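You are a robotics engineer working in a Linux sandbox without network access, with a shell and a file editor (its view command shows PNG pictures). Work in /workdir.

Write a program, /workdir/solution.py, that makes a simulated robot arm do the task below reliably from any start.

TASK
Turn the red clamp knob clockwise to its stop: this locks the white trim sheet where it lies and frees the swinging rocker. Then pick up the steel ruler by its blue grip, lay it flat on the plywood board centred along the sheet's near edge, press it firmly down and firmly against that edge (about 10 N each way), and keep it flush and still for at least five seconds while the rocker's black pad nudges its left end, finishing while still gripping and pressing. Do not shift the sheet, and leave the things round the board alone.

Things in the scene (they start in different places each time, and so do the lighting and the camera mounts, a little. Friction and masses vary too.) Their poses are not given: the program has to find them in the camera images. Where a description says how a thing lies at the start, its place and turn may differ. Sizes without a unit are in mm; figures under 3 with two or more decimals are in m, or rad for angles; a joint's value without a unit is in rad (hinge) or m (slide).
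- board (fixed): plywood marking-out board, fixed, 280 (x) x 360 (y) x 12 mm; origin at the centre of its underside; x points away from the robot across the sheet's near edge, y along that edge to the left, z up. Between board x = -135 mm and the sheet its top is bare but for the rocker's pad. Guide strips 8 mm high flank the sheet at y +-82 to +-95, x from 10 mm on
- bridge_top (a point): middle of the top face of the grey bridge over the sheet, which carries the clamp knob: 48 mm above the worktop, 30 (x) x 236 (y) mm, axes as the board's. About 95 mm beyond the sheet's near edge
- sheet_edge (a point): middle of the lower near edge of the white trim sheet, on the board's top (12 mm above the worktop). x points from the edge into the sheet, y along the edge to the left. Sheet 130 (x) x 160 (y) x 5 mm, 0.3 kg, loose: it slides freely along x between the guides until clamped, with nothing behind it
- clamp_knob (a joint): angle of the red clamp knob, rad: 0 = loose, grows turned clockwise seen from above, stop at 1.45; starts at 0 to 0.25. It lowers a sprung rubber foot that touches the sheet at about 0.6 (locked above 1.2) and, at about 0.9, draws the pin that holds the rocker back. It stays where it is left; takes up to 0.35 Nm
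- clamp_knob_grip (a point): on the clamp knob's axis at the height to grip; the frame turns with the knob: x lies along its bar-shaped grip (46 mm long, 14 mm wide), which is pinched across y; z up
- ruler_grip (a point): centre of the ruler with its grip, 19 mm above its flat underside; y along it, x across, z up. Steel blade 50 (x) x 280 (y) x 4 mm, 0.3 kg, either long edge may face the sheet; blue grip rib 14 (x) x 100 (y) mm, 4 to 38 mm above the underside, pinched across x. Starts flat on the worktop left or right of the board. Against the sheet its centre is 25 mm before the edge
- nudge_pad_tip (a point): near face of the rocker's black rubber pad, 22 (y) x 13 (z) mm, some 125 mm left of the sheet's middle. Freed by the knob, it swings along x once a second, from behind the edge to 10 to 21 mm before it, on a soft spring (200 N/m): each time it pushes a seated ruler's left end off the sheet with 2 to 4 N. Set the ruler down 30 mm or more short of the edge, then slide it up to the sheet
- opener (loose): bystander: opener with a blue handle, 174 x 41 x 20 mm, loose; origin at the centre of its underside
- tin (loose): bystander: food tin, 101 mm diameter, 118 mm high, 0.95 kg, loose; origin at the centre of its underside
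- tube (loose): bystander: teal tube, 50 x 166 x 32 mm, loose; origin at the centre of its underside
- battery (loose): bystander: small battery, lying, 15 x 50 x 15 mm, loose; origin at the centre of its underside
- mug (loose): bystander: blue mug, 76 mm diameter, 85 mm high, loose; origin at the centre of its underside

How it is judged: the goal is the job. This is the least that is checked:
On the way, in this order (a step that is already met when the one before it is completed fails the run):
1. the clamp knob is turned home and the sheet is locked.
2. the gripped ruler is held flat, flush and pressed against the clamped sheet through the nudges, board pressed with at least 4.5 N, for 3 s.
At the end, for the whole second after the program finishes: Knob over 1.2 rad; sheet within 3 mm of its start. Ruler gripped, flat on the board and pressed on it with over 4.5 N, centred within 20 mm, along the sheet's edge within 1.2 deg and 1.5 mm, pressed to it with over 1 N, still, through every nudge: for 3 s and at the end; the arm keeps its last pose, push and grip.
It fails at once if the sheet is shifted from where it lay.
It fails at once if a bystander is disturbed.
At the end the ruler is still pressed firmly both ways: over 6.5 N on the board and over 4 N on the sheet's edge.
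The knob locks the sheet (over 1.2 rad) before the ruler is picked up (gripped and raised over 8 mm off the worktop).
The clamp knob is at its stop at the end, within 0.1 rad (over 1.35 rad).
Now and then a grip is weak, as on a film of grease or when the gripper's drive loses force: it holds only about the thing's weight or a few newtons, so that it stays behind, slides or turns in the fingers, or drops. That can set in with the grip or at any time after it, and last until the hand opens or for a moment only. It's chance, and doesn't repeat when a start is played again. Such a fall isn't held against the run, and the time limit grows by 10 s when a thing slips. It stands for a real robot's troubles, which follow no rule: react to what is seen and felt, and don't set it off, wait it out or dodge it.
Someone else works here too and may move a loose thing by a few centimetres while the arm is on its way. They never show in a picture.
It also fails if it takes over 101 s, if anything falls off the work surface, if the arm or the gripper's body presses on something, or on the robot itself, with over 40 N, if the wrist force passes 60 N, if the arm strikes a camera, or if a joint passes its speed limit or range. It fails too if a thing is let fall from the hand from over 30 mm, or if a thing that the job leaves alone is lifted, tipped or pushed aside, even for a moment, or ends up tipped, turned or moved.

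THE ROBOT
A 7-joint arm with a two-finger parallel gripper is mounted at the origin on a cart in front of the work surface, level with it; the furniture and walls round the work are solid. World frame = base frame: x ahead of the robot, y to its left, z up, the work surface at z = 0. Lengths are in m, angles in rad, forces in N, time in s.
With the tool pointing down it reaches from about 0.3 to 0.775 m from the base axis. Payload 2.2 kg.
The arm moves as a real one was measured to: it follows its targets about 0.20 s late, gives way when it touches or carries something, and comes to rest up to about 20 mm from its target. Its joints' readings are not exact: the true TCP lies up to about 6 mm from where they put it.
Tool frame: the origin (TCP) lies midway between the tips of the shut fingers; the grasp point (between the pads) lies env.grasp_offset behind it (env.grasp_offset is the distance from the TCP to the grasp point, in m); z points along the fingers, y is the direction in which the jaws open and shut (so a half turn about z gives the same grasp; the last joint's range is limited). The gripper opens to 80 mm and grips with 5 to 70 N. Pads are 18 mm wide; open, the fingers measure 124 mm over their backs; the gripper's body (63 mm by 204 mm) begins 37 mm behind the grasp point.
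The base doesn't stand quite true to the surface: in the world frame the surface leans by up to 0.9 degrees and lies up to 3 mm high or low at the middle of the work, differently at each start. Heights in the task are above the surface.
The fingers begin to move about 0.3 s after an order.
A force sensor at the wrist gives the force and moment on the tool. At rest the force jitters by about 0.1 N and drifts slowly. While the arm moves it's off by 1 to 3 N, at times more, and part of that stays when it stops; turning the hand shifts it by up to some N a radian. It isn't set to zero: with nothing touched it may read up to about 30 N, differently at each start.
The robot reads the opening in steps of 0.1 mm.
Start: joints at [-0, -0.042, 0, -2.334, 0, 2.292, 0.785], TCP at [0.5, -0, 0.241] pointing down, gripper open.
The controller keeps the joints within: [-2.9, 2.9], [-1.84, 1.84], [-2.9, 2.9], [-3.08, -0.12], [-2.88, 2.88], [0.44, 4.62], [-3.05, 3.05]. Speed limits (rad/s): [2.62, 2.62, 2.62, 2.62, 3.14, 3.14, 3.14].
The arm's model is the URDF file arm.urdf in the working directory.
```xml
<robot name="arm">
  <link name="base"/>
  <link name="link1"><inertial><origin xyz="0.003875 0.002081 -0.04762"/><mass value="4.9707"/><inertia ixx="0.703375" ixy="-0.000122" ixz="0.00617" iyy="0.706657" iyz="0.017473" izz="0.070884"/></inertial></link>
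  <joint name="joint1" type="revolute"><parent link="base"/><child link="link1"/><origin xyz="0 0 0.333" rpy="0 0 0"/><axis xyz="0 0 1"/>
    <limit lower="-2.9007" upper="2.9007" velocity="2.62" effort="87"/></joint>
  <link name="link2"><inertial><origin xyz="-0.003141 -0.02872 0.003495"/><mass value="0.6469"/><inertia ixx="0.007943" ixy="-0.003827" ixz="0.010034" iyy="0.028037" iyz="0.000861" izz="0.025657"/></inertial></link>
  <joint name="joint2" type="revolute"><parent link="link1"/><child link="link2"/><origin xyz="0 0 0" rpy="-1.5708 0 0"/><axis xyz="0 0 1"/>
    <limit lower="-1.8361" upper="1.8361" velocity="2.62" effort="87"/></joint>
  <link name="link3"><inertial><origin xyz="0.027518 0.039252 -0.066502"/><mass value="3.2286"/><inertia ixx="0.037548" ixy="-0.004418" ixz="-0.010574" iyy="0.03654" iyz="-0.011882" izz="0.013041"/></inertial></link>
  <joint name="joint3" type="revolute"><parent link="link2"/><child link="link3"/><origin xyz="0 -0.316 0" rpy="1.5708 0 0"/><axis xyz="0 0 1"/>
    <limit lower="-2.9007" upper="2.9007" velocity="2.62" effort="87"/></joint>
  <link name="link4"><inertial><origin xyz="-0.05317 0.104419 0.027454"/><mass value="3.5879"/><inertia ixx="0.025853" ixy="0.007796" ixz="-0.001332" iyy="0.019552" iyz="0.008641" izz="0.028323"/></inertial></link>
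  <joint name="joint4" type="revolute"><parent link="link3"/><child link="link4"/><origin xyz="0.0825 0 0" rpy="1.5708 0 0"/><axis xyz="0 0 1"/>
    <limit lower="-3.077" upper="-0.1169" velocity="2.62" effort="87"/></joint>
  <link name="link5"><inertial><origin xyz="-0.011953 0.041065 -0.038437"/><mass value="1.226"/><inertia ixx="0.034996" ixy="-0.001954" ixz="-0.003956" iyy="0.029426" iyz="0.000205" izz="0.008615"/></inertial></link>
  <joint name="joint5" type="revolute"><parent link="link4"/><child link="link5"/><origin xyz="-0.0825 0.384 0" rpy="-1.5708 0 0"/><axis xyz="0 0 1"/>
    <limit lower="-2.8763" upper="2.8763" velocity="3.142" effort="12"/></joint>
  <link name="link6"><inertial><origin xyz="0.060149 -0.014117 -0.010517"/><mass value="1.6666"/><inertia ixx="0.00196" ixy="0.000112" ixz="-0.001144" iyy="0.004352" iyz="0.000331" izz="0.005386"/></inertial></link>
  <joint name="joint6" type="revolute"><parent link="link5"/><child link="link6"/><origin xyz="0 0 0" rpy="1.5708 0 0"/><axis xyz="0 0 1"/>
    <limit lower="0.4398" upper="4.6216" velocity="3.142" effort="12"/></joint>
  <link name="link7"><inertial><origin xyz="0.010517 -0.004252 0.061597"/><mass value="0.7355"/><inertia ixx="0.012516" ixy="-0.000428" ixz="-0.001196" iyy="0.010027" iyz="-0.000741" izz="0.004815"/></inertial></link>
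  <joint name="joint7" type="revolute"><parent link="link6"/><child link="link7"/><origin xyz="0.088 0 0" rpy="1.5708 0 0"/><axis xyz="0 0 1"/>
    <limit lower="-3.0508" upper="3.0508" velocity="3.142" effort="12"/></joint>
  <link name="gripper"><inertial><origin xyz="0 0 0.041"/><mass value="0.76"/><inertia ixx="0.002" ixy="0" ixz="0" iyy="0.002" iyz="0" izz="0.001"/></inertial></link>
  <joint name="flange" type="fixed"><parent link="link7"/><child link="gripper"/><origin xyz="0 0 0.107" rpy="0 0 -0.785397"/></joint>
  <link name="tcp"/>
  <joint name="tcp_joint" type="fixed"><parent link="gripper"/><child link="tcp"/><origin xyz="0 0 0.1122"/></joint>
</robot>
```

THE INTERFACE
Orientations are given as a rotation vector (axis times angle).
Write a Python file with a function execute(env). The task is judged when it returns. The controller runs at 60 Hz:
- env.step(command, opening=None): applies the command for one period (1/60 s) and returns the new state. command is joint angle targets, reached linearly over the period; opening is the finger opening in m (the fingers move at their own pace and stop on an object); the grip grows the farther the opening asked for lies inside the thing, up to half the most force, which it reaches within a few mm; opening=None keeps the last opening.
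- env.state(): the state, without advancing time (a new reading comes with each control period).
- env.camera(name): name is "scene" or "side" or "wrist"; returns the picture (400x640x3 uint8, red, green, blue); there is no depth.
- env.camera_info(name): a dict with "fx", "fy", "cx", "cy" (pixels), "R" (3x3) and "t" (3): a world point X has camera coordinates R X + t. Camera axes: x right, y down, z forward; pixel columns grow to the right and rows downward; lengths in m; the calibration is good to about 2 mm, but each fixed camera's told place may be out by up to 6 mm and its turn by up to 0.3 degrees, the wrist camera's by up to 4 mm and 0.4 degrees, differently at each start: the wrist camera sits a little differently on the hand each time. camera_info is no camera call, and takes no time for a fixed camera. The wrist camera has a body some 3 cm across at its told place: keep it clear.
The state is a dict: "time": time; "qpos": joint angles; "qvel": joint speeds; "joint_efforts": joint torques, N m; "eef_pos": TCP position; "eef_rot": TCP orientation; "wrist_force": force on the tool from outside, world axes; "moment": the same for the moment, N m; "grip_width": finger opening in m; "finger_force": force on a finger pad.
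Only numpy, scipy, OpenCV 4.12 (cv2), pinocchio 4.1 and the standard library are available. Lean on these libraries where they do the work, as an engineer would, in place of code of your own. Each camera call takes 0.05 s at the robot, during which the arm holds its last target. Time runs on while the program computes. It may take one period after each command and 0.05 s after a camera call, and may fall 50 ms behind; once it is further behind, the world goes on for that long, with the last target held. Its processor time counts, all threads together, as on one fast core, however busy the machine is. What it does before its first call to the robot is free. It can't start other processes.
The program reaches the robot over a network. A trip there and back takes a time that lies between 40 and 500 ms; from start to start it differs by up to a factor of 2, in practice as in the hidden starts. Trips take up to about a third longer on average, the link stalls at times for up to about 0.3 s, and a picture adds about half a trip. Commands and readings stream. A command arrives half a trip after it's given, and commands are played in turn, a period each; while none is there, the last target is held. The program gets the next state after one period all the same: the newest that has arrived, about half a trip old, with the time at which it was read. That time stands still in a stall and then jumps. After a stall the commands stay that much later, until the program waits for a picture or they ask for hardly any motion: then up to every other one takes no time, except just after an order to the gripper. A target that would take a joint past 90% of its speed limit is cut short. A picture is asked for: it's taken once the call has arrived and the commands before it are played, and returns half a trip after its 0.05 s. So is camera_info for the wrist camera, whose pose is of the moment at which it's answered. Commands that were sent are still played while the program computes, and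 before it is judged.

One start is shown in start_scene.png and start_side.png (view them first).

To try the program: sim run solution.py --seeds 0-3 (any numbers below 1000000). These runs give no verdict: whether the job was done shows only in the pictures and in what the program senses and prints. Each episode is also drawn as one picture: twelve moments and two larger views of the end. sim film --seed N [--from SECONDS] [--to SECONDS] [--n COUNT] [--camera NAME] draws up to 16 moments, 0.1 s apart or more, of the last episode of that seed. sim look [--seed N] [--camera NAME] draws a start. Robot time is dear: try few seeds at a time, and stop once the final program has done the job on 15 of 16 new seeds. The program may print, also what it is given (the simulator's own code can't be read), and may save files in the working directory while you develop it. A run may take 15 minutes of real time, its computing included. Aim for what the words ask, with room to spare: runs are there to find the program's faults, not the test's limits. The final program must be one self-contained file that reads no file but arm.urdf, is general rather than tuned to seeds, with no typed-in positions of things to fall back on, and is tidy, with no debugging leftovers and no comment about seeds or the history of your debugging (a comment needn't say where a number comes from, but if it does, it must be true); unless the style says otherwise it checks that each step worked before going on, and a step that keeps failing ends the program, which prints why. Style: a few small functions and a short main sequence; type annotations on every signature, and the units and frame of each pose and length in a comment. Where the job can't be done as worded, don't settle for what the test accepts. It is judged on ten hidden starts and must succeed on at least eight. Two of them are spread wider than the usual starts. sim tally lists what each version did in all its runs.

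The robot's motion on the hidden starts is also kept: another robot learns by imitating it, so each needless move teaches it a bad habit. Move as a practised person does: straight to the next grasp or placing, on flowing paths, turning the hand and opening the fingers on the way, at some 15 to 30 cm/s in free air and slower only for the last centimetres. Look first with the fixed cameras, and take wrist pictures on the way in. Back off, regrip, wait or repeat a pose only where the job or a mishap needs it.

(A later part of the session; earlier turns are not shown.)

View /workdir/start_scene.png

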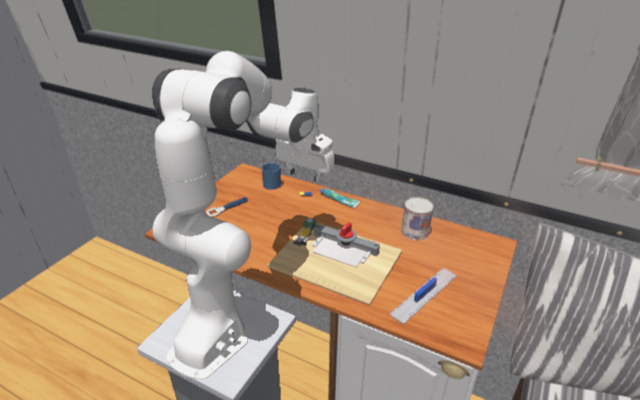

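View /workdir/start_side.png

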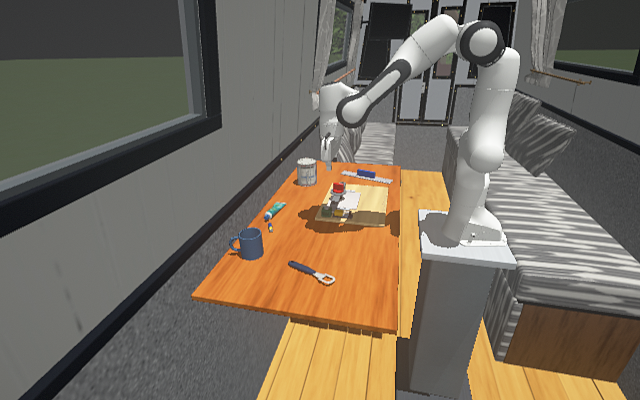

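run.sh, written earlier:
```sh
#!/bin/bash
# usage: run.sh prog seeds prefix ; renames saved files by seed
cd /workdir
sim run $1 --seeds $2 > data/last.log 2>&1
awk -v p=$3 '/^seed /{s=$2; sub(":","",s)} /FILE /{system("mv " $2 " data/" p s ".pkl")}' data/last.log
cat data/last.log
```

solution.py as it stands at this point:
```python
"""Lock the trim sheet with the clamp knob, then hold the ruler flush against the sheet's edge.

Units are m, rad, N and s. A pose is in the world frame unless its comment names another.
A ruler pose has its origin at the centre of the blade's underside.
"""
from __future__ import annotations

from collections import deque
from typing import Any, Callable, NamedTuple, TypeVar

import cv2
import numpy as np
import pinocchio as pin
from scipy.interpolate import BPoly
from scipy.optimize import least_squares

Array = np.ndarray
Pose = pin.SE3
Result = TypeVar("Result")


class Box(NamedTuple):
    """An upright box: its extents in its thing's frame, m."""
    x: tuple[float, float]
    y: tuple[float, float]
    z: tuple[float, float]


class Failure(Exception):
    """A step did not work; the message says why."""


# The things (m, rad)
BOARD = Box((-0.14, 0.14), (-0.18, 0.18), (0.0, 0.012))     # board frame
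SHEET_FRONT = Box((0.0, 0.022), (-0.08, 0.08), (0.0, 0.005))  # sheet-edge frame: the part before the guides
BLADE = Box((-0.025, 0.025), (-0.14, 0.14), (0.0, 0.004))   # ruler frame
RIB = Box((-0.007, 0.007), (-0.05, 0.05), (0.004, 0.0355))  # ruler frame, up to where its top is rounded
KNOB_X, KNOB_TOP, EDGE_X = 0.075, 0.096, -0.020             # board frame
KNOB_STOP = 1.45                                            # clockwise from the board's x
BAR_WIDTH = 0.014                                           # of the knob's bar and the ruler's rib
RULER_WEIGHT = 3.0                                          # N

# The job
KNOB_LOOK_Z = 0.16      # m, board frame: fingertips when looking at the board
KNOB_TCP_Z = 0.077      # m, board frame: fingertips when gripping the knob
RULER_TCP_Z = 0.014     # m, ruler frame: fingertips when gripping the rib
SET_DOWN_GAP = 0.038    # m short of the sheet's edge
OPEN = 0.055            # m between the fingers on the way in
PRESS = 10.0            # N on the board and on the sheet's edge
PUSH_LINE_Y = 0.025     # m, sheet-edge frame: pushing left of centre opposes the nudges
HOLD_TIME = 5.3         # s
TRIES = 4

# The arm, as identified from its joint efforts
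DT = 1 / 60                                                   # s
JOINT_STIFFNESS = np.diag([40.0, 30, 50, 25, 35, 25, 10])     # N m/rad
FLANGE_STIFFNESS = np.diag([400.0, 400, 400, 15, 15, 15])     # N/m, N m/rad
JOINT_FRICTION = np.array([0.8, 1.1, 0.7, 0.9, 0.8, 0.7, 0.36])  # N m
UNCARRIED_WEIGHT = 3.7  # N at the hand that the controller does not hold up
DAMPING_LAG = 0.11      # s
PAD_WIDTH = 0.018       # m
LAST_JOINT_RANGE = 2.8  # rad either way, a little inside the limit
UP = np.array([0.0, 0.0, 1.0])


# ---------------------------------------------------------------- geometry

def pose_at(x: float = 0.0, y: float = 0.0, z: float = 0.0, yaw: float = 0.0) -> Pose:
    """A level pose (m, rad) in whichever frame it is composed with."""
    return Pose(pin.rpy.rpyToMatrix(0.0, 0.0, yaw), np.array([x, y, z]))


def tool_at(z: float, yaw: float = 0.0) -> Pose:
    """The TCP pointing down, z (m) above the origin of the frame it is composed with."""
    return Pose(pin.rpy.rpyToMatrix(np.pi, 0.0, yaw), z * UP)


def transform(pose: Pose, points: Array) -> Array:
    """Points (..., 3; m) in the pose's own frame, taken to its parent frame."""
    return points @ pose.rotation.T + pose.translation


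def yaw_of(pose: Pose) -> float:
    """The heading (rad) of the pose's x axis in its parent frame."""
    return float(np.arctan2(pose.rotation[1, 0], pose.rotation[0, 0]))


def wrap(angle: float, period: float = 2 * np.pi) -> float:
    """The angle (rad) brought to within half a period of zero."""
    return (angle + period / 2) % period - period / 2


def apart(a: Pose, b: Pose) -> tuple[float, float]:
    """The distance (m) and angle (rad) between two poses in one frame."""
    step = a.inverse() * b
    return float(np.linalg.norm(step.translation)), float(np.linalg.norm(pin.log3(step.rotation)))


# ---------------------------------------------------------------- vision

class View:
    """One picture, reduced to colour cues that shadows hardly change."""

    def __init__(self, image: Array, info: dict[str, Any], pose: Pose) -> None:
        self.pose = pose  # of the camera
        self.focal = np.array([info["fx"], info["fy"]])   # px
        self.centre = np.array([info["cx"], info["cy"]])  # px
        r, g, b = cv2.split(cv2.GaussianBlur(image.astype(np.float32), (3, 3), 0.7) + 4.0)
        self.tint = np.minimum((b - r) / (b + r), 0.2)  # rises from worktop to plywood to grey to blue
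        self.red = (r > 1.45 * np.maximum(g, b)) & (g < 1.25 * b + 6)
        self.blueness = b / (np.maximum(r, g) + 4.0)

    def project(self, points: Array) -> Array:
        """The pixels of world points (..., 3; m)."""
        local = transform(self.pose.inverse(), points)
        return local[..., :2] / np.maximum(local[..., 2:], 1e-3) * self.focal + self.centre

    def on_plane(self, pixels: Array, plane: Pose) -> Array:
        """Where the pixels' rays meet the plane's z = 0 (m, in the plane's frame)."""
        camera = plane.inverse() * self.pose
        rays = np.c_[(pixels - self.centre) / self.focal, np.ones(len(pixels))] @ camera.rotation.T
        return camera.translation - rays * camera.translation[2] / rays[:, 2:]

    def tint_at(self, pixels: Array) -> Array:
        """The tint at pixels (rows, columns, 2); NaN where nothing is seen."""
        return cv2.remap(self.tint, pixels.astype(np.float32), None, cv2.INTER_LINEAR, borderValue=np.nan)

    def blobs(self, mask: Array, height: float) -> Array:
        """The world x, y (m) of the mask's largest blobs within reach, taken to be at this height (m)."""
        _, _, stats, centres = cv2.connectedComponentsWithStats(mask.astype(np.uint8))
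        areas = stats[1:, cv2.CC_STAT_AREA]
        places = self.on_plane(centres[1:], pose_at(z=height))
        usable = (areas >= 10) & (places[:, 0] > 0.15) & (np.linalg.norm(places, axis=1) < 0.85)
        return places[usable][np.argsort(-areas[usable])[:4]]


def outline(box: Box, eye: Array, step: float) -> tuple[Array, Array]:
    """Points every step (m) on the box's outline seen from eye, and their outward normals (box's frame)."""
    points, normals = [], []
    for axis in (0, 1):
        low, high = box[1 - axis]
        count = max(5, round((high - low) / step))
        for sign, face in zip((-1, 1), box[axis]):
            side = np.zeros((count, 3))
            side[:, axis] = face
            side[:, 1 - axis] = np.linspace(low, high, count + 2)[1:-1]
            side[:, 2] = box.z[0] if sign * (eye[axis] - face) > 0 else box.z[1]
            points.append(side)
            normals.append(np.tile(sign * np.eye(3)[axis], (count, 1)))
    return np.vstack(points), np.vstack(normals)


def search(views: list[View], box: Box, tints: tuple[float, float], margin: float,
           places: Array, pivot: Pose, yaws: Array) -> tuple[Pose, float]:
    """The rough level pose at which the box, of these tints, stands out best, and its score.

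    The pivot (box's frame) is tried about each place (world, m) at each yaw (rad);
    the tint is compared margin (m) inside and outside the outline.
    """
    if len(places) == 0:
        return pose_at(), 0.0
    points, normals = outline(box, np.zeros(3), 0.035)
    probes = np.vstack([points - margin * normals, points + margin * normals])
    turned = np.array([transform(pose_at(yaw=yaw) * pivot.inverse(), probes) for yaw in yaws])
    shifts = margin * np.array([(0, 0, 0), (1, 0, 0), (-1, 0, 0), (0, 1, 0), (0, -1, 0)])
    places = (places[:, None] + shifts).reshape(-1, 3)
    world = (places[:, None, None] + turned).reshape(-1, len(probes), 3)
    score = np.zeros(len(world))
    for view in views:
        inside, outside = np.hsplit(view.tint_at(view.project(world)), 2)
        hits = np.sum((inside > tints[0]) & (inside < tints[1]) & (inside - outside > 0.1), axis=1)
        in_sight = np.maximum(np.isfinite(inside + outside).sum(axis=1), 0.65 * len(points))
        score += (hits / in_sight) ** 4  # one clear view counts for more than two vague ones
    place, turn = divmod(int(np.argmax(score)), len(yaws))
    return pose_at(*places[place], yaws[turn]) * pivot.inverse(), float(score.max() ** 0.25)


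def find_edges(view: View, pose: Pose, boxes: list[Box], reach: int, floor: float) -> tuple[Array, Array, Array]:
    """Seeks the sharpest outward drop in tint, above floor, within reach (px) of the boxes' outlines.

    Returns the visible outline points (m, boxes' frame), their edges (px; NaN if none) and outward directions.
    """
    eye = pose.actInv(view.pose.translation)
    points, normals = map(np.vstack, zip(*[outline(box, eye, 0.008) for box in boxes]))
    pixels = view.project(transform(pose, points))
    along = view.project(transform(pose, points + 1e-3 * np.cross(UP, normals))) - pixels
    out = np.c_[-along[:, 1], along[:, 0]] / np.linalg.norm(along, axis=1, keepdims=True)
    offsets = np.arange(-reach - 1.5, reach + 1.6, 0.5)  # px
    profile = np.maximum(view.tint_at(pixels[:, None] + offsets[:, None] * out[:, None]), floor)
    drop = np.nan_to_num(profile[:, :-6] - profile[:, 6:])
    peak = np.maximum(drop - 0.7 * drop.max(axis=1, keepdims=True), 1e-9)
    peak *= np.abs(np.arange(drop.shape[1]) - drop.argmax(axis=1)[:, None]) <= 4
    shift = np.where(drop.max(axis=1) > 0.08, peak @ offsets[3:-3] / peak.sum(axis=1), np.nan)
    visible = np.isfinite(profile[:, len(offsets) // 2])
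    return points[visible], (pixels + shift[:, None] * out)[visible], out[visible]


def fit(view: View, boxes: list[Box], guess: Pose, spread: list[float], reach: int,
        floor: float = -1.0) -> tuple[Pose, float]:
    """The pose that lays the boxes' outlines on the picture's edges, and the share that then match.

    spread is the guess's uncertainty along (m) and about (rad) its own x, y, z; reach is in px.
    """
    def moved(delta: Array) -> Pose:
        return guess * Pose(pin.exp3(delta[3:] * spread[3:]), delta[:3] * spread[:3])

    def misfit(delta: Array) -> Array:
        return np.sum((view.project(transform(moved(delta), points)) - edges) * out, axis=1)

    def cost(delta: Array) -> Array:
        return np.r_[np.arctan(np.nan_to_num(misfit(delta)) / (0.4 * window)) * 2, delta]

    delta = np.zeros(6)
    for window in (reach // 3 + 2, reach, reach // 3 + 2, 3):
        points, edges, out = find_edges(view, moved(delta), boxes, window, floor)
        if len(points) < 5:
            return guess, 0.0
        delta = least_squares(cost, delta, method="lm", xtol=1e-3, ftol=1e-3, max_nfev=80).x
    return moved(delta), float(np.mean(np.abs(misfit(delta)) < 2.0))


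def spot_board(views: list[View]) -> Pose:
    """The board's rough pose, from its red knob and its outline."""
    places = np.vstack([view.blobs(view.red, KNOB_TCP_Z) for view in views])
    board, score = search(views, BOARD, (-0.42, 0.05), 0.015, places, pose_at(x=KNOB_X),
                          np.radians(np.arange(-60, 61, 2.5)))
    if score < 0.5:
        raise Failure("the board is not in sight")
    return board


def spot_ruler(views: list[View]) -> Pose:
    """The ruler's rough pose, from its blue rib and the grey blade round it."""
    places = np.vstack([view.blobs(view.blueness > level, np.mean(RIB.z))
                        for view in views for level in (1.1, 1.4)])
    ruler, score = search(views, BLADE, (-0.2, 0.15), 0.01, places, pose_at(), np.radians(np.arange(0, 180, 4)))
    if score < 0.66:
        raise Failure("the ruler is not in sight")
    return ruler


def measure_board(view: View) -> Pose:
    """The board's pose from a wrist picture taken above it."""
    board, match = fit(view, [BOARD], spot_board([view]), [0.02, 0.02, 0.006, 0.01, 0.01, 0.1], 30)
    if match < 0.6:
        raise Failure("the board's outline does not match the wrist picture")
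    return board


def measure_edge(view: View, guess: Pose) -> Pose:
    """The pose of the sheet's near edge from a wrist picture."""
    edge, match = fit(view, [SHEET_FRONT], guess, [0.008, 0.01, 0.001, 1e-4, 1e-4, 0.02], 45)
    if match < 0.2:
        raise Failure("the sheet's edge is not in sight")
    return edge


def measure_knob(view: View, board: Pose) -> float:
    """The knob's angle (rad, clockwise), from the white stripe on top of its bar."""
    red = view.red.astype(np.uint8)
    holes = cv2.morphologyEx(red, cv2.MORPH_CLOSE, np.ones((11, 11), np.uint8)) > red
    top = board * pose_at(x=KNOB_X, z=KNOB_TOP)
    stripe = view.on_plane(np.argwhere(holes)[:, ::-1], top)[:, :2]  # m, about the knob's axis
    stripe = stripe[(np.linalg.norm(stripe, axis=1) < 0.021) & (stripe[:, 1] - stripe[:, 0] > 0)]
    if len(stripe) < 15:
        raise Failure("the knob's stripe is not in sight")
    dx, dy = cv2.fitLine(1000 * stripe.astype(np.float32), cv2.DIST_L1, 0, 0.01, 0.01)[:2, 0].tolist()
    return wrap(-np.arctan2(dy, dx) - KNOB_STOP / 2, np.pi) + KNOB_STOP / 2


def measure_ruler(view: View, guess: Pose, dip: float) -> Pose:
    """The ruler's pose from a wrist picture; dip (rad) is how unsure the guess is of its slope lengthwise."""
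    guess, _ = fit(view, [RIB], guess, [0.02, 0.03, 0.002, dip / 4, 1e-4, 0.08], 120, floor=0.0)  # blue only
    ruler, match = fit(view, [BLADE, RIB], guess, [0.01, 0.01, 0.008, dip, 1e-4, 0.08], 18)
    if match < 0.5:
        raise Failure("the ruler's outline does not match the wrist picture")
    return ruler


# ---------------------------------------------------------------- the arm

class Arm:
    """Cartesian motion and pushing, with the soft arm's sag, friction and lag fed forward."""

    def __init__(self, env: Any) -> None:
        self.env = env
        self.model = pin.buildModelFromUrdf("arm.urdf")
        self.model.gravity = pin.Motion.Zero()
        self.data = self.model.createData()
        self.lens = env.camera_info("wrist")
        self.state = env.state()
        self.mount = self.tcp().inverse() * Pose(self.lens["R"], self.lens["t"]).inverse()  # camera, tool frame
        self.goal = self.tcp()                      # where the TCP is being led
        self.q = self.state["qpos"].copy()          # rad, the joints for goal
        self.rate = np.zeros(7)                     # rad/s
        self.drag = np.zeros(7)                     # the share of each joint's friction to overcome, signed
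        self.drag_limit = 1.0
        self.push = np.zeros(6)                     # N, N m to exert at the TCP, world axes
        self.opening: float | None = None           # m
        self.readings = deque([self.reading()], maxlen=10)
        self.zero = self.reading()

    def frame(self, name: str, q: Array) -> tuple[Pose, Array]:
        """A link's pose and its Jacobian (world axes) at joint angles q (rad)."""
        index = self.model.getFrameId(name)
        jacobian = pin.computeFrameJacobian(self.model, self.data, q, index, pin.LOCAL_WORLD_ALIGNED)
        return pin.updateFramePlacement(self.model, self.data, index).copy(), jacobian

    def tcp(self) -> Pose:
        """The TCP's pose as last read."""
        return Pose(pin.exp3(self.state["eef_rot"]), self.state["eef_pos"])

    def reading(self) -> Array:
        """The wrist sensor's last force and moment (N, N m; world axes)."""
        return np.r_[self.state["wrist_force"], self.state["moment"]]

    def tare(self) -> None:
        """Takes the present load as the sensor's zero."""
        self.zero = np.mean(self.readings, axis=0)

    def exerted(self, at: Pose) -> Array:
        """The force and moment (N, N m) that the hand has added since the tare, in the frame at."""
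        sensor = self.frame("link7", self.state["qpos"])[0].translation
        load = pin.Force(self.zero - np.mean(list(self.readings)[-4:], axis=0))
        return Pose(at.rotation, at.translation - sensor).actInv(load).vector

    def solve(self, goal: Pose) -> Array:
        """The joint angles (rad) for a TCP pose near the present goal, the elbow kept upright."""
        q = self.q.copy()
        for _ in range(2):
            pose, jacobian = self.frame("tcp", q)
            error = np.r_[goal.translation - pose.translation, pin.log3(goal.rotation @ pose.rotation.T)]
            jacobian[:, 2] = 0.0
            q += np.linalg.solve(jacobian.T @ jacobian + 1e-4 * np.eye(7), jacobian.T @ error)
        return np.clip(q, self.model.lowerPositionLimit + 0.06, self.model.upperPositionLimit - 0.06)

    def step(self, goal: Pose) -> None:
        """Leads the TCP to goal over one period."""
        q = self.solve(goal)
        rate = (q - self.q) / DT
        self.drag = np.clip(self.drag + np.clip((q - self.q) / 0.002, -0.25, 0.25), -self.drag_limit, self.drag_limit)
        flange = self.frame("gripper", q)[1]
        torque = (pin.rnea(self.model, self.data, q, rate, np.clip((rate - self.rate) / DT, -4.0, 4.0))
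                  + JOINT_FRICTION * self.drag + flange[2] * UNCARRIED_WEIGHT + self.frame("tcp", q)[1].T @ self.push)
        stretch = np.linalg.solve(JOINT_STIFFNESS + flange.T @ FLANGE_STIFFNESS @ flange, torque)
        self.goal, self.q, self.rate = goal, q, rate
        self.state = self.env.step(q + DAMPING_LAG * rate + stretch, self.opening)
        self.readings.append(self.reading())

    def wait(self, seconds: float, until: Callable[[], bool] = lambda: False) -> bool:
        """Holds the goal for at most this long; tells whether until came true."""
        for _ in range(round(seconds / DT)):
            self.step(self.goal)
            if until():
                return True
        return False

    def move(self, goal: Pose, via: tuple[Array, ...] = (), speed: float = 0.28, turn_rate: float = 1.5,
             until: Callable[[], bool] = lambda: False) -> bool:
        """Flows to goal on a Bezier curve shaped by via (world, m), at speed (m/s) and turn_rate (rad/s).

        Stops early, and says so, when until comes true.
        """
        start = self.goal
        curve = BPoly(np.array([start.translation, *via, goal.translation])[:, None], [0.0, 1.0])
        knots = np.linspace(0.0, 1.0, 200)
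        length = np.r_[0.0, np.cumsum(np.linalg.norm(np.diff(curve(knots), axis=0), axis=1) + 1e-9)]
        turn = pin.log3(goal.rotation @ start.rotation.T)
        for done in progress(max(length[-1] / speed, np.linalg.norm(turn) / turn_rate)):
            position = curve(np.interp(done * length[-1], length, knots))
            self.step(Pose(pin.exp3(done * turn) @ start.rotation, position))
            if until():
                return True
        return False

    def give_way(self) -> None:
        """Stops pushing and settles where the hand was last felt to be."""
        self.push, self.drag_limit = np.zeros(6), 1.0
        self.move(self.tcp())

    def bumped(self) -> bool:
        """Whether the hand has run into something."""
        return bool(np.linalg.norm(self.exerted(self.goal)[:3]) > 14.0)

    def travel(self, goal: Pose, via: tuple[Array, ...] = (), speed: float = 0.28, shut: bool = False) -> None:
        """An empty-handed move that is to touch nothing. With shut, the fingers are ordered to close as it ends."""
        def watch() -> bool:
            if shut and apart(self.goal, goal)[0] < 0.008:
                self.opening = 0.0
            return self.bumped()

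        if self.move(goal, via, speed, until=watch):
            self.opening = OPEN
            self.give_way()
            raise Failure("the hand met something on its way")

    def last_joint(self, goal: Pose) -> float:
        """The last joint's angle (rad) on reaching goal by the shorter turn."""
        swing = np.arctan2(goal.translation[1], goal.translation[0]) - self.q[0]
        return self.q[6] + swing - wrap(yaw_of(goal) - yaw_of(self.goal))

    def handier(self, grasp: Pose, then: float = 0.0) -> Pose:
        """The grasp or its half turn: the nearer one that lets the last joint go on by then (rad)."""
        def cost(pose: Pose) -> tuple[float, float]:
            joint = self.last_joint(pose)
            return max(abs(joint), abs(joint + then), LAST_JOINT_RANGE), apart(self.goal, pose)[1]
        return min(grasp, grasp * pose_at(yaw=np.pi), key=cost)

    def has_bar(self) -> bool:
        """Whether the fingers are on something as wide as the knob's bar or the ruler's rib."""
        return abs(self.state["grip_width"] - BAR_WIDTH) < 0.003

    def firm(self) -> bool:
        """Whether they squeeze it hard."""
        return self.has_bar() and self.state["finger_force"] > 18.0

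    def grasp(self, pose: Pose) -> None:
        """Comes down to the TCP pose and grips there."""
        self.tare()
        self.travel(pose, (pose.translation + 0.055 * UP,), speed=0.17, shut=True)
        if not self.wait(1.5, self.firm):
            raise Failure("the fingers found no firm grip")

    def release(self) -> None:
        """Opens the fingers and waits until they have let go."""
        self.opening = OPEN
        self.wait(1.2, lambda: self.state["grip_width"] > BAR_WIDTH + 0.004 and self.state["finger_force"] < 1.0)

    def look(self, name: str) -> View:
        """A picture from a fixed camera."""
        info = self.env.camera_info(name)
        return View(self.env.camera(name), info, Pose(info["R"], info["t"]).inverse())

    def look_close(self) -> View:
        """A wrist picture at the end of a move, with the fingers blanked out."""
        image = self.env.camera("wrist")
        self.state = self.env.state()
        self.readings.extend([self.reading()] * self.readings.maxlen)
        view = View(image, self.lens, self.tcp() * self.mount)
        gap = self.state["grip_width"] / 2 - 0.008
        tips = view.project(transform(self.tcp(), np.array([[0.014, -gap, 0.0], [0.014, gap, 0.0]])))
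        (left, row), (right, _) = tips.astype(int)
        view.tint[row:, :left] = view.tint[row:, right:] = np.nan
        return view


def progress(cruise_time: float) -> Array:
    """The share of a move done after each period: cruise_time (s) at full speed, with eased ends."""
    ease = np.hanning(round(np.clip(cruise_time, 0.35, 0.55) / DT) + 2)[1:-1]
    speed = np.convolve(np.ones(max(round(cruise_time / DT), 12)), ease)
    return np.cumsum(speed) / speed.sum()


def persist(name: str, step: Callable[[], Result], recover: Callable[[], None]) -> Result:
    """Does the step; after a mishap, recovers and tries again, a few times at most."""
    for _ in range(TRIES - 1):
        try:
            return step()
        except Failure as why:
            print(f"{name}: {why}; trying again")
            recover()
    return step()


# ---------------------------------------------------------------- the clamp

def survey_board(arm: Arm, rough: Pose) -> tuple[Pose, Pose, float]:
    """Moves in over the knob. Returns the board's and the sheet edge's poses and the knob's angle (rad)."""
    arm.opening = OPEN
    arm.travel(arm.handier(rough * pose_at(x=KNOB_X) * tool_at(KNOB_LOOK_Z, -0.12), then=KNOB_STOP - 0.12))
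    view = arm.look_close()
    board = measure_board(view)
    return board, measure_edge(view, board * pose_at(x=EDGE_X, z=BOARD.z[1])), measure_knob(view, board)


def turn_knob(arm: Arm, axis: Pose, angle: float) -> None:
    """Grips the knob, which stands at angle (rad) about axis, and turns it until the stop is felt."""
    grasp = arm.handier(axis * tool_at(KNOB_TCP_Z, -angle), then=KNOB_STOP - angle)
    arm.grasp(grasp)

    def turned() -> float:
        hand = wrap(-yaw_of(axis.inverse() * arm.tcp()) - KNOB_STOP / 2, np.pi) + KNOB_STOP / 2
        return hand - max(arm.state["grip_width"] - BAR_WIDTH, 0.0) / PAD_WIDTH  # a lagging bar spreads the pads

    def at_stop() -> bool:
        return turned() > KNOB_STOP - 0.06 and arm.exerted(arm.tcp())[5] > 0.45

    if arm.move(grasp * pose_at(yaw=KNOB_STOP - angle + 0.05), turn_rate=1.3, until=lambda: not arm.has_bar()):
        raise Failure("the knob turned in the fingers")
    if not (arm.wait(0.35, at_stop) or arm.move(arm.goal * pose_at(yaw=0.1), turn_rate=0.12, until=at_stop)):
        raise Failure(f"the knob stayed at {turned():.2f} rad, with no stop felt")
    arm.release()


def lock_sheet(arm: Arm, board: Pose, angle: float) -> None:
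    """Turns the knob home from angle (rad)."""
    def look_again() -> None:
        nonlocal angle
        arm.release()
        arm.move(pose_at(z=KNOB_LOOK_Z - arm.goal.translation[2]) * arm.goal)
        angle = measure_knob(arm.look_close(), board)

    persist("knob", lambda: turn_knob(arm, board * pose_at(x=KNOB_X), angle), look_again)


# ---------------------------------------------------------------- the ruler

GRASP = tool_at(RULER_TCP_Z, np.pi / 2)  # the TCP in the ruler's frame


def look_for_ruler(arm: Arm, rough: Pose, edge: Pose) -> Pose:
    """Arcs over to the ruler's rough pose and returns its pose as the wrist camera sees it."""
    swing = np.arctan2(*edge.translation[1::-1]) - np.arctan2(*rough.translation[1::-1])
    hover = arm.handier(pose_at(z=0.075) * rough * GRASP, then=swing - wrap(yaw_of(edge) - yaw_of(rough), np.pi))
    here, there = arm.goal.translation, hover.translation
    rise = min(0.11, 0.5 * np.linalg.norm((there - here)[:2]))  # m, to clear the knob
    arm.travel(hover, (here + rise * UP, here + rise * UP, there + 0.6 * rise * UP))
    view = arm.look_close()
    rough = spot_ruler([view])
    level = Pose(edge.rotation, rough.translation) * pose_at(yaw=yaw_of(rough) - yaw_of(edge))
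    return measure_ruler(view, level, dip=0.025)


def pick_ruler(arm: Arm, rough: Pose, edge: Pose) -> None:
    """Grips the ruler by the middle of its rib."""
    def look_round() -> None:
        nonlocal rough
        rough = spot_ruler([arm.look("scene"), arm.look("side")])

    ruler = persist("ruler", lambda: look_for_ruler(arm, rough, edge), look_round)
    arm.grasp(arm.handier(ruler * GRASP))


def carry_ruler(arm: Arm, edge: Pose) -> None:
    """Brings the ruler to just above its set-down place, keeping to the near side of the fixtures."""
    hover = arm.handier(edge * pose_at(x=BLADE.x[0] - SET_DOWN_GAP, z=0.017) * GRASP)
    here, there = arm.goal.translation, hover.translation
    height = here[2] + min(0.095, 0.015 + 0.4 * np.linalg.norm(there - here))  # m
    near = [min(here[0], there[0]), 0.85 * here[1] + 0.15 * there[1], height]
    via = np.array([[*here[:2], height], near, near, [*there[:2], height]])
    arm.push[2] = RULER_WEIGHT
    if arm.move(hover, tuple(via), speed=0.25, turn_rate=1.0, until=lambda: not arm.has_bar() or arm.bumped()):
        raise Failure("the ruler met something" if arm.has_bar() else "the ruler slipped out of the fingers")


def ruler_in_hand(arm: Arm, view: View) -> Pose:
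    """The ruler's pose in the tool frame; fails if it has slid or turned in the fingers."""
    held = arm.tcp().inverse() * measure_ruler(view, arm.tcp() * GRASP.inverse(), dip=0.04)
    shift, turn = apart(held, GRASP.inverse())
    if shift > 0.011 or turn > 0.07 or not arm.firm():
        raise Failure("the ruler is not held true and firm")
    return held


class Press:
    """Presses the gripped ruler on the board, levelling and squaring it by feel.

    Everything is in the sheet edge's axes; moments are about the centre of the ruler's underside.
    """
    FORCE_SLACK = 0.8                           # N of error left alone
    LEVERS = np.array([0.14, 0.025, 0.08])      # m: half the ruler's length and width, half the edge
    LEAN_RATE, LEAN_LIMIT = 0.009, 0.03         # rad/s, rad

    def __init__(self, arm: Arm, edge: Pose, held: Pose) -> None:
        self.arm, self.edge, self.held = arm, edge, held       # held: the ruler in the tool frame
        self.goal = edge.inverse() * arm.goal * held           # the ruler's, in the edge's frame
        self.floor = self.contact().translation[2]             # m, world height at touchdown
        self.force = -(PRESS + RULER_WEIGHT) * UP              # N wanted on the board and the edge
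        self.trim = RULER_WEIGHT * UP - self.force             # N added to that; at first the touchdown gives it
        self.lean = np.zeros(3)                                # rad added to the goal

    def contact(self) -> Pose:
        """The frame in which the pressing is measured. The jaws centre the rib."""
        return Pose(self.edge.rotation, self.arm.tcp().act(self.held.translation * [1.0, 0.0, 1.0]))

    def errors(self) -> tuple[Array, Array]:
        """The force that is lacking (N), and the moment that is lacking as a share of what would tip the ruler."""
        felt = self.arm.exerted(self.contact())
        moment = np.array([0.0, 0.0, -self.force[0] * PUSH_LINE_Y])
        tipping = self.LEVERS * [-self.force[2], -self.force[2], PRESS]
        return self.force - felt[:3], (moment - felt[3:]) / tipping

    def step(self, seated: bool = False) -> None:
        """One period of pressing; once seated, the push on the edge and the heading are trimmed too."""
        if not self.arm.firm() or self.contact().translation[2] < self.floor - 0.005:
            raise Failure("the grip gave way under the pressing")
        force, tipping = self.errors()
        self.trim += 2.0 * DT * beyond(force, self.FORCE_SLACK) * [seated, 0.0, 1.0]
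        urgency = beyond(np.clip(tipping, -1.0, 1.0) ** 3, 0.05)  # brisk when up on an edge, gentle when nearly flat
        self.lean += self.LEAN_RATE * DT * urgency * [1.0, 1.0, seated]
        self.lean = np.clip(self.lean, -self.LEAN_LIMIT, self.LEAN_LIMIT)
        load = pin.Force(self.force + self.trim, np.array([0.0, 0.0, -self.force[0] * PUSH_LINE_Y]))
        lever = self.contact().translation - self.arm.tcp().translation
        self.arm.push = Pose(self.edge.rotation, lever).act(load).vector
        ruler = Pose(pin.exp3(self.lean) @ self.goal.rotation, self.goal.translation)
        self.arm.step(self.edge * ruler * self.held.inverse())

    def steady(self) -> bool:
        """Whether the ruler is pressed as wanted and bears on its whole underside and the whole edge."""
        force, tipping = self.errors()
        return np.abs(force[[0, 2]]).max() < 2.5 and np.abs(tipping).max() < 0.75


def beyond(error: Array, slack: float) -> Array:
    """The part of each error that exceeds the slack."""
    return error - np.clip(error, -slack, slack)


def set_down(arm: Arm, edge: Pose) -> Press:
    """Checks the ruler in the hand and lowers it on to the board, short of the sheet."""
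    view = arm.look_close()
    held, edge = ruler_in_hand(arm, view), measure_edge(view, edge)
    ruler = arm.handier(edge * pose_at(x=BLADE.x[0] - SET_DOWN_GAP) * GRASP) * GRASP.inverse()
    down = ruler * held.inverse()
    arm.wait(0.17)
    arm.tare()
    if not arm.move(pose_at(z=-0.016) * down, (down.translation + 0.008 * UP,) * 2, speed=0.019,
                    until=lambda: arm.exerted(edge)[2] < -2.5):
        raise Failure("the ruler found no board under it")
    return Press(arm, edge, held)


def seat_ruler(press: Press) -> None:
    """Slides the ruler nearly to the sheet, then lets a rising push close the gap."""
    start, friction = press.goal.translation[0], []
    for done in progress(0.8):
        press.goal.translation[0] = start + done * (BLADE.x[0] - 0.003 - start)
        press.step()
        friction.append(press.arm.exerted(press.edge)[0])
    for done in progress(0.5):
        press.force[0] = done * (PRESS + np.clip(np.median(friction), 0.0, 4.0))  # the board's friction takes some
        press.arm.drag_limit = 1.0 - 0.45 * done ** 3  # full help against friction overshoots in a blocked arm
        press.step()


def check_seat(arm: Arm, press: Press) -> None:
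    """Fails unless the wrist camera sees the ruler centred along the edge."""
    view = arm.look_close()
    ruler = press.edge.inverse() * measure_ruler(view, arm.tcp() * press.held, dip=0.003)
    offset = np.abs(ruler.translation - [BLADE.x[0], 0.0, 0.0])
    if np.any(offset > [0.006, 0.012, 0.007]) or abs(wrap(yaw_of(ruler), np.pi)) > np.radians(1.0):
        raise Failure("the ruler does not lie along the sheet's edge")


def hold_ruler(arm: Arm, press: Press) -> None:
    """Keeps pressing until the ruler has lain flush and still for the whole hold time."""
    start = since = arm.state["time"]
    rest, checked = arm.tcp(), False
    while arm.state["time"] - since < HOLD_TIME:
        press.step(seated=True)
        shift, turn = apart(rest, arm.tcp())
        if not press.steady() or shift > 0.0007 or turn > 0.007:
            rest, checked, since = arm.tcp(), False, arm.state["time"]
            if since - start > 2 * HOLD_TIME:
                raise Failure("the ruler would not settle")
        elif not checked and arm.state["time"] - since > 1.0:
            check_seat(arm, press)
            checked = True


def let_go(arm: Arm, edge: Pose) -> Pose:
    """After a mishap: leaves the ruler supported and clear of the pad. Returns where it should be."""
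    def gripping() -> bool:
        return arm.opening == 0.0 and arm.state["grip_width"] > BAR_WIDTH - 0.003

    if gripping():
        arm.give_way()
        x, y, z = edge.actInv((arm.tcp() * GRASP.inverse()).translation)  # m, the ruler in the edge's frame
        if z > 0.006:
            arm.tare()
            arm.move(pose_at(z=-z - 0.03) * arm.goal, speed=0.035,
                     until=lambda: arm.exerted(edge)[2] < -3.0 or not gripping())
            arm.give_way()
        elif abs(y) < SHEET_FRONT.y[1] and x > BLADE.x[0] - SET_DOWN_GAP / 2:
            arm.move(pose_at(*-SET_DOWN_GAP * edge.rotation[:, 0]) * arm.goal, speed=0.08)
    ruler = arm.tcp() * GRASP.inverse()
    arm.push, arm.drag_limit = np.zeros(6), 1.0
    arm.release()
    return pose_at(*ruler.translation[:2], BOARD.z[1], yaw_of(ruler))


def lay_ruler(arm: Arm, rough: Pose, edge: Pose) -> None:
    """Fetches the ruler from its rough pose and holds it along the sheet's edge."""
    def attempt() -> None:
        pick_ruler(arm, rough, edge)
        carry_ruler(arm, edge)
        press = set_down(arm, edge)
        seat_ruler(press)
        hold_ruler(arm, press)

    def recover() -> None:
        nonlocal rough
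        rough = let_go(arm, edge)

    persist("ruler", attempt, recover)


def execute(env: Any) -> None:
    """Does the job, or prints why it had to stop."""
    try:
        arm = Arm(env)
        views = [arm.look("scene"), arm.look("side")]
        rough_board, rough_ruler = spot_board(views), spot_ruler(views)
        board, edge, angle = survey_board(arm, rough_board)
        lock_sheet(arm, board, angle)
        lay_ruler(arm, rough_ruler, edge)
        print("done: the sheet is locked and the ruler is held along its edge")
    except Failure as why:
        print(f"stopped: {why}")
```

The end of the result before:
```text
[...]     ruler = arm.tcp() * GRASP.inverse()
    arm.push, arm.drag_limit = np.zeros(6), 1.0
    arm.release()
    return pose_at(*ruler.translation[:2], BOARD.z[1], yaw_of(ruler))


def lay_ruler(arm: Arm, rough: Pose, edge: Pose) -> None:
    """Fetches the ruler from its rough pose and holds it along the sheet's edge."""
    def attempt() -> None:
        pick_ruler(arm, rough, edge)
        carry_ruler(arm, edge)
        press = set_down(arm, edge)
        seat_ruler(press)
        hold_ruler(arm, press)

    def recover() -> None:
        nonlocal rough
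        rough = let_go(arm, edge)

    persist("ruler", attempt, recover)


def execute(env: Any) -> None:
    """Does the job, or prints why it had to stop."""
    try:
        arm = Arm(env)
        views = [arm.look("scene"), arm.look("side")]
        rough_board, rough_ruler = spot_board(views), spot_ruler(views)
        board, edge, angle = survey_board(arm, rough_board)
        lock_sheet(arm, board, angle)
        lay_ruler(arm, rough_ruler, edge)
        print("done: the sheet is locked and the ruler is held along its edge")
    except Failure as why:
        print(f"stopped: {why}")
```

```bash
cd /workdir; python - <<'E'
s=open('solution.py').read()
def rep(a,b):
    global s
    assert s.count(a)==1,a
    s=s.replace(a,b)
a=s.index("# The things (m, rad)"); b=s.index("# The job")
s=s[:a]+'''# The things
BOARD = Box((-0.14, 0.14), (-0.18, 0.18), (0.0, 0.012))       # board frame
SHEET_FRONT = Box((0.0, 0.022), (-0.08, 0.08), (0.0, 0.005))  # sheet-edge frame: the part before the guides
BLADE = Box((-0.025, 0.025), (-0.14, 0.14), (0.0, 0.004))     # ruler frame
RIB = Box((-0.007, 0.007), (-0.05, 0.05), (0.004, 0.0355))    # ruler frame, up to where its top is rounded
KNOB_X, KNOB_TOP = 0.075, 0.096     # m, board frame: the knob's axis and the top of its bar
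EDGE_TO_KNOB = 0.095                # m, roughly: where the search for the sheet's edge begins
KNOB_LOOSE, KNOB_STOP = 0.12, 1.45  # rad, clockwise from the board's x: roughly at the start, and home
BAR_WIDTH = 0.014                   # m, of the knob's bar and of the ruler's rib
RULER_WEIGHT = 3.0                  # N

'''+s[b:]
a=s.index("# The arm, as identified"); b=s.index("UP = ")
s=s[:a]+'''# The arm
JOINT_STIFFNESS = np.diag([40.0, 30, 50, 25, 35, 25, 10])        # N m/rad
FLANGE_STIFFNESS = np.diag([400.0, 400, 400, 15, 15, 15])        # N/m, N m/rad
JOINT_FRICTION = np.array([0.8, 1.1, 0.7, 0.9, 0.8, 0.7, 0.36])  # N m
UNCARRIED_WEIGHT = 3.7  # N at the hand that the controller does not hold up
DAMPING_LAG = 0.11      # s
DT = 1 / 60             # s
PAD_WIDTH = 0.018       # m
LAST_JOINT_RANGE = 2.8  # rad either way, a little inside the limit
'''+s[b:]
rep("tool_at(KNOB_LOOK_Z, -0.12), then=KNOB_STOP - 0.12))","tool_at(KNOB_LOOK_Z, -KNOB_LOOSE),\n                           then=KNOB_STOP - KNOB_LOOSE))")
rep("    return board, measure_edge(view, board * pose_at(x=EDGE_X, z=BOARD.z[1])), measure_knob(view, board)",
    "    edge = measure_edge(view, board * pose_at(x=KNOB_X - EDGE_TO_KNOB, z=BOARD.z[1]))\n    return board, edge, measure_knob(view, board)")
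rep("recover: Callable[[], None]) -> Result:","recover: Callable[[], None] = lambda: None) -> Result:")
rep('''        views = [arm.look("scene"), arm.look("side")]
        rough_board, rough_ruler = spot_board(views), spot_ruler(views)
        board, edge, angle = survey_board(arm, rough_board)
''','''        rough_board, rough_ruler = persist("first look", lambda: spot_things(arm.look_round()))
        board, edge, angle = persist("board", lambda: survey_board(arm, rough_board))
''')
rep('''def measure_board(''','''def spot_things(views: list[View]) -> tuple[Pose, Pose]:
    """The rough poses of the board and the ruler."""
    return spot_board(views), spot_ruler(views)


def measure_board(''')
rep('''    def look(self, name: str) -> View:
        """A picture from a fixed camera."""
        info = self.env.camera_info(name)
        return View(self.env.camera(name), info, Pose(info["R"], info["t"]).inverse())
''','''    def look_round(self) -> list[View]:
        """A picture from each fixed camera."""
        infos = {name: self.env.camera_info(name) for name in ("scene", "side")}
        return [View(self.env.camera(name), info, Pose(info["R"], info["t"]).inverse())
                for name, info in infos.items()]
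''')
rep('''    def look_round() -> None:
        nonlocal rough
        rough = spot_ruler([arm.look("scene"), arm.look("side")])

    ruler = persist("ruler", lambda: look_for_ruler(arm, rough, edge), look_round)''','''    def spot_again() -> None:
        nonlocal rough
        rough = spot_ruler(arm.look_round())

    ruler = persist("finding the ruler", lambda: look_for_ruler(arm, rough, edge), spot_again)''')
rep('persist("ruler", attempt','persist("laying the ruler", attempt')
rep('persist("knob",','persist("turning the knob",')
rep("    for done in progress(0.5):\n        press.force[0]","    for done in np.linspace(0.0, 1.0, round(0.8 / DT)):\n        press.force[0]")
rep('"""The world x, y (m) of the mask\'s largest blobs within reach, taken to be at this height (m)."""','"""The worktop points (m) under the mask\'s largest blobs within reach, if these are at height (m)."""')
rep("        gap = self.state[\"grip_width\"] / 2 - 0.008\n","        gap = self.state[\"grip_width\"] / 2 - 0.008  # m, tool frame: clear view to either side of the TCP\n")
rep("    ruler = press.edge.inverse() * measure_ruler(view, arm.tcp() * press.held, dip=0.003)\n    offset = np.abs(ruler.translation - [BLADE.x[0], 0.0, 0.0])\n",
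    "    ruler = press.edge.inverse() * measure_ruler(view, arm.tcp() * press.held, dip=0.003)  # edge's frame\n    offset = np.abs(ruler.translation - [BLADE.x[0], 0.0, 0.0])  # m\n")
rep("    start, friction = press.goal.translation[0], []\n","    start = press.goal.translation[0]  # m, edge's frame\n    friction: list[float] = []         # N\n")
rep("    down = ruler * held.inverse()\n","    down = ruler * held.inverse()  # the TCP, were the board just where it is seen\n")
rep("    swing = np.arctan2(*edge.translation[1::-1]) - np.arctan2(*rough.translation[1::-1])\n","    swing = bearing(edge) - bearing(rough)  # rad, of the base while carrying\n")
rep("        swing = np.arctan2(goal.translation[1], goal.translation[0]) - self.q[0]\n        return self.q[6] + swing - wrap","        return self.q[6] + bearing(goal) - self.q[0] - wrap")
rep('''def wrap(''','''def bearing(pose: Pose) -> float:
    """The direction (rad) in which the pose lies from the base."""
    return float(np.arctan2(pose.translation[1], pose.translation[0]))


def wrap(''')
rep("        self.drag = np.clip(self.drag + np.clip((q - self.q) / 0.002, -0.25, 0.25), -self.drag_limit, self.drag_limit)\n",
    "        self.drag += np.clip((q - self.q) / 0.002, -0.25, 0.25)  # follows each joint's last direction\n        self.drag = np.clip(self.drag, -self.drag_limit, self.drag_limit)\n")
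rep("        self.drag_limit = 1.0\n","        self.drag_limit = 1.0                       # the largest such share\n")
rep("    def turned() -> float:\n","    def turned() -> float:  # rad\n")
rep('''    def cost(delta: Array) -> Array:
        return np.r_[np.arctan(np.nan_to_num(misfit(delta)) / (0.4 * window)) * 2, delta]''','''    def cost(delta: Array) -> Array:  # bounded for stray edges, plus the pull of the guess
        return np.r_[np.arctan(np.nan_to_num(misfit(delta)) / (0.4 * window)) * 2, delta]''')
open('solution.py','w').write(s)
E
awk 'length>120{print FILENAME": "FNR}' solution.py; sed -n '/^class Arm/,/def handier/p' solution.py
(cat dev/h.py; cat <<'E'

QUIET=('search','fit','measure_knob','ruler_in_hand')
def body(env):
    arm=S.Arm(env); rb,rr=S.spot_things(arm.look_round()); b,e,a=S.survey_board(arm,rb); pose=arm.goal
    print('before: edge in board',show(b.inverse()*e),'knob',a)
    S.lock_sheet(arm,b,a); S.lay_ruler(arm,rr,e); S.let_go(arm,e); arm.move(S.pose_at(z=0.13)*arm.goal); arm.move(pose); arm.wait(0.4)
    v=arm.look_close(); b2=S.measure_board(v); print('after:  edge in board',show(b2.inverse()*S.measure_edge(v,b2*(b.inverse()*e))),'knob',S.measure_knob(v,b2))
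def execute(env): run(env,body)
E
) > dev/chk.py; dev/run.sh dev/chk.py 26-28 r | grep -v -e FILE -e drawn -e printed
```

```text
class Arm:
    """Cartesian motion and pushing, with the soft arm's sag, friction and lag fed forward."""

    def __init__(self, env: Any) -> None:
        self.env = env
        self.model = pin.buildModelFromUrdf("arm.urdf")
        self.model.gravity = pin.Motion.Zero()
        self.data = self.model.createData()
        self.lens = env.camera_info("wrist")
        self.state = env.state()
        self.mount = self.tcp().inverse() * Pose(self.lens["R"], self.lens["t"]).inverse()  # camera, tool frame
        self.goal = self.tcp()                      # where the TCP is being led
        self.q = self.state["qpos"].copy()          # rad, the joints for goal
        self.rate = np.zeros(7)                     # rad/s
        self.drag = np.zeros(7)                     # the share of each joint's friction to overcome, signed
        self.drag_limit = 1.0                       # the largest such share
        self.push = np.zeros(6)                     # N, N m to exert at the TCP, world axes
        self.opening: float | None = None           # m
        self.readings = deque([self.reading()], maxlen=10)
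        self.zero = self.reading()

    def frame(self, name: str, q: Array) -> tuple[Pose, Array]:
        """A link's pose and its Jacobian (world axes) at joint angles q (rad)."""
        index = self.model.getFrameId(name)
        jacobian = pin.computeFrameJacobian(self.model, self.data, q, index, pin.LOCAL_WORLD_ALIGNED)
        return pin.updateFramePlacement(self.model, self.data, index).copy(), jacobian

    def tcp(self) -> Pose:
        """The TCP's pose as last read."""
        return Pose(pin.exp3(self.state["eef_rot"]), self.state["eef_pos"])

    def reading(self) -> Array:
        """The wrist sensor's last force and moment (N, N m; world axes)."""
        return np.r_[self.state["wrist_force"], self.state["moment"]]

    def tare(self) -> None:
        """Takes the present load as the sensor's zero."""
        self.zero = np.mean(self.readings, axis=0)

    def exerted(self, at: Pose) -> Array:
        """The force and moment (N, N m) that the hand has added since the tare, in the frame at."""
        sensor = self.frame("link7", self.state["qpos"])[0].translation
        load = pin.Force(self.zero - np.mean(list(self.readings)[-4:], axis=0))
        return Pose(at.rotation, at.translation - sensor).actInv(load).vector

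    def solve(self, goal: Pose) -> Array:
        """The joint angles (rad) for a TCP pose near the present goal, the elbow kept upright."""
        q = self.q.copy()
        for _ in range(2):
            pose, jacobian = self.frame("tcp", q)
            error = np.r_[goal.translation - pose.translation, pin.log3(goal.rotation @ pose.rotation.T)]
            jacobian[:, 2] = 0.0
            q += np.linalg.solve(jacobian.T @ jacobian + 1e-4 * np.eye(7), jacobian.T @ error)
        return np.clip(q, self.model.lowerPositionLimit + 0.06, self.model.upperPositionLimit - 0.06)

    def step(self, goal: Pose) -> None:
        """Leads the TCP to goal over one period."""
        q = self.solve(goal)
        rate = (q - self.q) / DT
        self.drag += np.clip((q - self.q) / 0.002, -0.25, 0.25)  # follows each joint's last direction
        self.drag = np.clip(self.drag, -self.drag_limit, self.drag_limit)
        flange = self.frame("gripper", q)[1]
        torque = (pin.rnea(self.model, self.data, q, rate, np.clip((rate - self.rate) / DT, -4.0, 4.0))
                  + JOINT_FRICTION * self.drag + flange[2] * UNCARRIED_WEIGHT + self.frame("tcp", q)[1].T @ self.push)
        stretch = np.linalg.solve(JOINT_STIFFNESS + flange.T @ FLANGE_STIFFNESS @ flange, torque)
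        self.goal, self.q, self.rate = goal, q, rate
        self.state = self.env.step(q + DAMPING_LAG * rate + stretch, self.opening)
        self.readings.append(self.reading())

    def wait(self, seconds: float, until: Callable[[], bool] = lambda: False) -> bool:
        """Holds the goal for at most this long; tells whether until came true."""
        for _ in range(round(seconds / DT)):
            self.step(self.goal)
            if until():
                return True
        return False

    def move(self, goal: Pose, via: tuple[Array, ...] = (), speed: float = 0.28, turn_rate: float = 1.5,
             until: Callable[[], bool] = lambda: False) -> bool:
        """Flows to goal on a Bezier curve shaped by via (world, m), at speed (m/s) and turn_rate (rad/s).

        Stops early, and says so, when until comes true.
        """
        start = self.goal
        curve = BPoly(np.array([start.translation, *via, goal.translation])[:, None], [0.0, 1.0])
        knots = np.linspace(0.0, 1.0, 200)
        length = np.r_[0.0, np.cumsum(np.linalg.norm(np.diff(curve(knots), axis=0), axis=1) + 1e-9)]
        turn = pin.log3(goal.rotation @ start.rotation.T)
        for done in progress(max(length[-1] / speed, np.linalg.norm(turn) / turn_rate)):
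            position = curve(np.interp(done * length[-1], length, knots))
            self.step(Pose(pin.exp3(done * turn) @ start.rotation, position))
            if until():
                return True
        return False

    def give_way(self) -> None:
        """Stops pushing and settles where the hand was last felt to be."""
        self.push, self.drag_limit = np.zeros(6), 1.0
        self.move(self.tcp())

    def bumped(self) -> bool:
        """Whether the hand has run into something."""
        return bool(np.linalg.norm(self.exerted(self.goal)[:3]) > 14.0)

    def travel(self, goal: Pose, via: tuple[Array, ...] = (), speed: float = 0.28, shut: bool = False) -> None:
        """An empty-handed move that is to touch nothing. With shut, the fingers are ordered to close as it ends."""
        def watch() -> bool:
            if shut and apart(self.goal, goal)[0] < 0.008:
                self.opening = 0.0
            return self.bumped()

        if self.move(goal, via, speed, until=watch):
            self.opening = OPEN
            self.give_way()
            raise Failure("the hand met something on its way")

    def last_joint(self, goal: Pose) -> float:
        """The last joint's angle (rad) on reaching goal by the shorter turn."""
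        return self.q[6] + bearing(goal) - self.q[0] - wrap(yaw_of(goal) - yaw_of(self.goal))

    def handier(self, grasp: Pose, then: float = 0.0) -> Pose:
seed 26: ran (29.27 s, 0.16 s of it while the program computed)
  peaks (forces smoothed over 0.04 s; joint_speed as a share of its limit): {'wrist_N': 16.69, 'joint_speed': 0.53}
    before: edge in board [-16.76   0.39  13.8    0.    -0.    -0.16] knob 0.15950009080527738
      1.6-  5.6 turn_knob 
      5.6-  9.9 pick_ruler 
      9.9- 13.0 carry_ruler 
     13.0- 15.0 set_down 
     15.0- 17.1 seat_ruler 
     18.3- 18.3 check_seat 
     17.1- 22.6 hold_ruler 
     22.6- 24.6 let_go [ 358.69 -180.03   12.      0.     -0.      4.94]
    after:  edge in board [-16.43   0.34  14.16   0.    -0.    -0.15] knob 1.4466669532416727
    END felt [ 13.4   -0.74 -12.26  -0.24  -0.13  -0.24] want [ 13.33  -0.   -13.  ] trim/lean [ 1.78  0.    6.18  0.   -0.18  0.  ] pose [-24.42  -1.37  -0.62  -0.36  -0.66  -0.23]
seed 27: ran (30.33 s, 0.13 s of it while the program computed)
  peaks (forces smoothed over 0.04 s; joint_speed as a share of its limit): {'wrist_N': 19.78, 'joint_speed': 0.53}; upsets: ['ruler was moved 32 mm at 7.8 s']
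    before: edge in board [-15.89  -0.13  13.14   0.    -0.     0.03] knob 0.002265230821166364
      1.7-  6.0 turn_knob 
      6.0- 10.8 pick_ruler 
     10.8- 13.8 carry_ruler 
     13.8- 15.8 set_down 
     15.8- 18.0 seat_ruler 
     19.3- 19.3 check_seat 
     18.0- 23.6 hold_ruler 
     23.6- 25.7 let_go [ 380.72 -164.62   12.      0.      0.     -2.59]
    after:  edge in board [-15.62  -0.05  13.44   0.    -0.     0.02] knob 1.4461364725846337
    END felt [ 13.29  -1.33 -12.28  -0.35   0.05  -0.2 ] want [ 12.58  -0.   -13.  ] trim/lean [-2.56  0.   11.88  0.   -0.26  0.  ] pose [-25.4   -0.77   0.43  -0.04  -0.11  -0.02]
seed 28: ran (27.56 s, 0.2 s of it while the program computed)
  peaks (forces smoothed over 0.04 s; joint_speed as a share of its limit): {'wrist_N': 19.2, 'joint_speed': 0.5}
    before: edge in board [-24.98   0.06  12.66   0.    -0.    -0.06] knob 0.08230024439071204
      1.3-  5.3 turn_knob 
      5.3-  9.4 pick_ruler 
      9.4- 11.8 carry_ruler 
     11.8- 13.5 set_down 
     13.5- 15.6 seat_ruler 
     16.8- 16.8 check_seat 
     15.6- 21.1 hold_ruler 
     21.1- 23.1 let_go [413.39 -24.08  12.     0.    -0.   171.93]
    after:  edge in board [-24.73   0.72  13.08  -0.    -0.    -0.24] knob 1.4616791007899241
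    END felt [ 12.42   1.41 -13.12   0.01   0.12  -0.15] want [ 12.3  -0.  -13. ] trim/lean [-2.87  0.   10.06  0.   -0.12  0.  ] pose [-26.71  -0.52   2.46  -0.28  -0.28 179.7 ]
3 run
```

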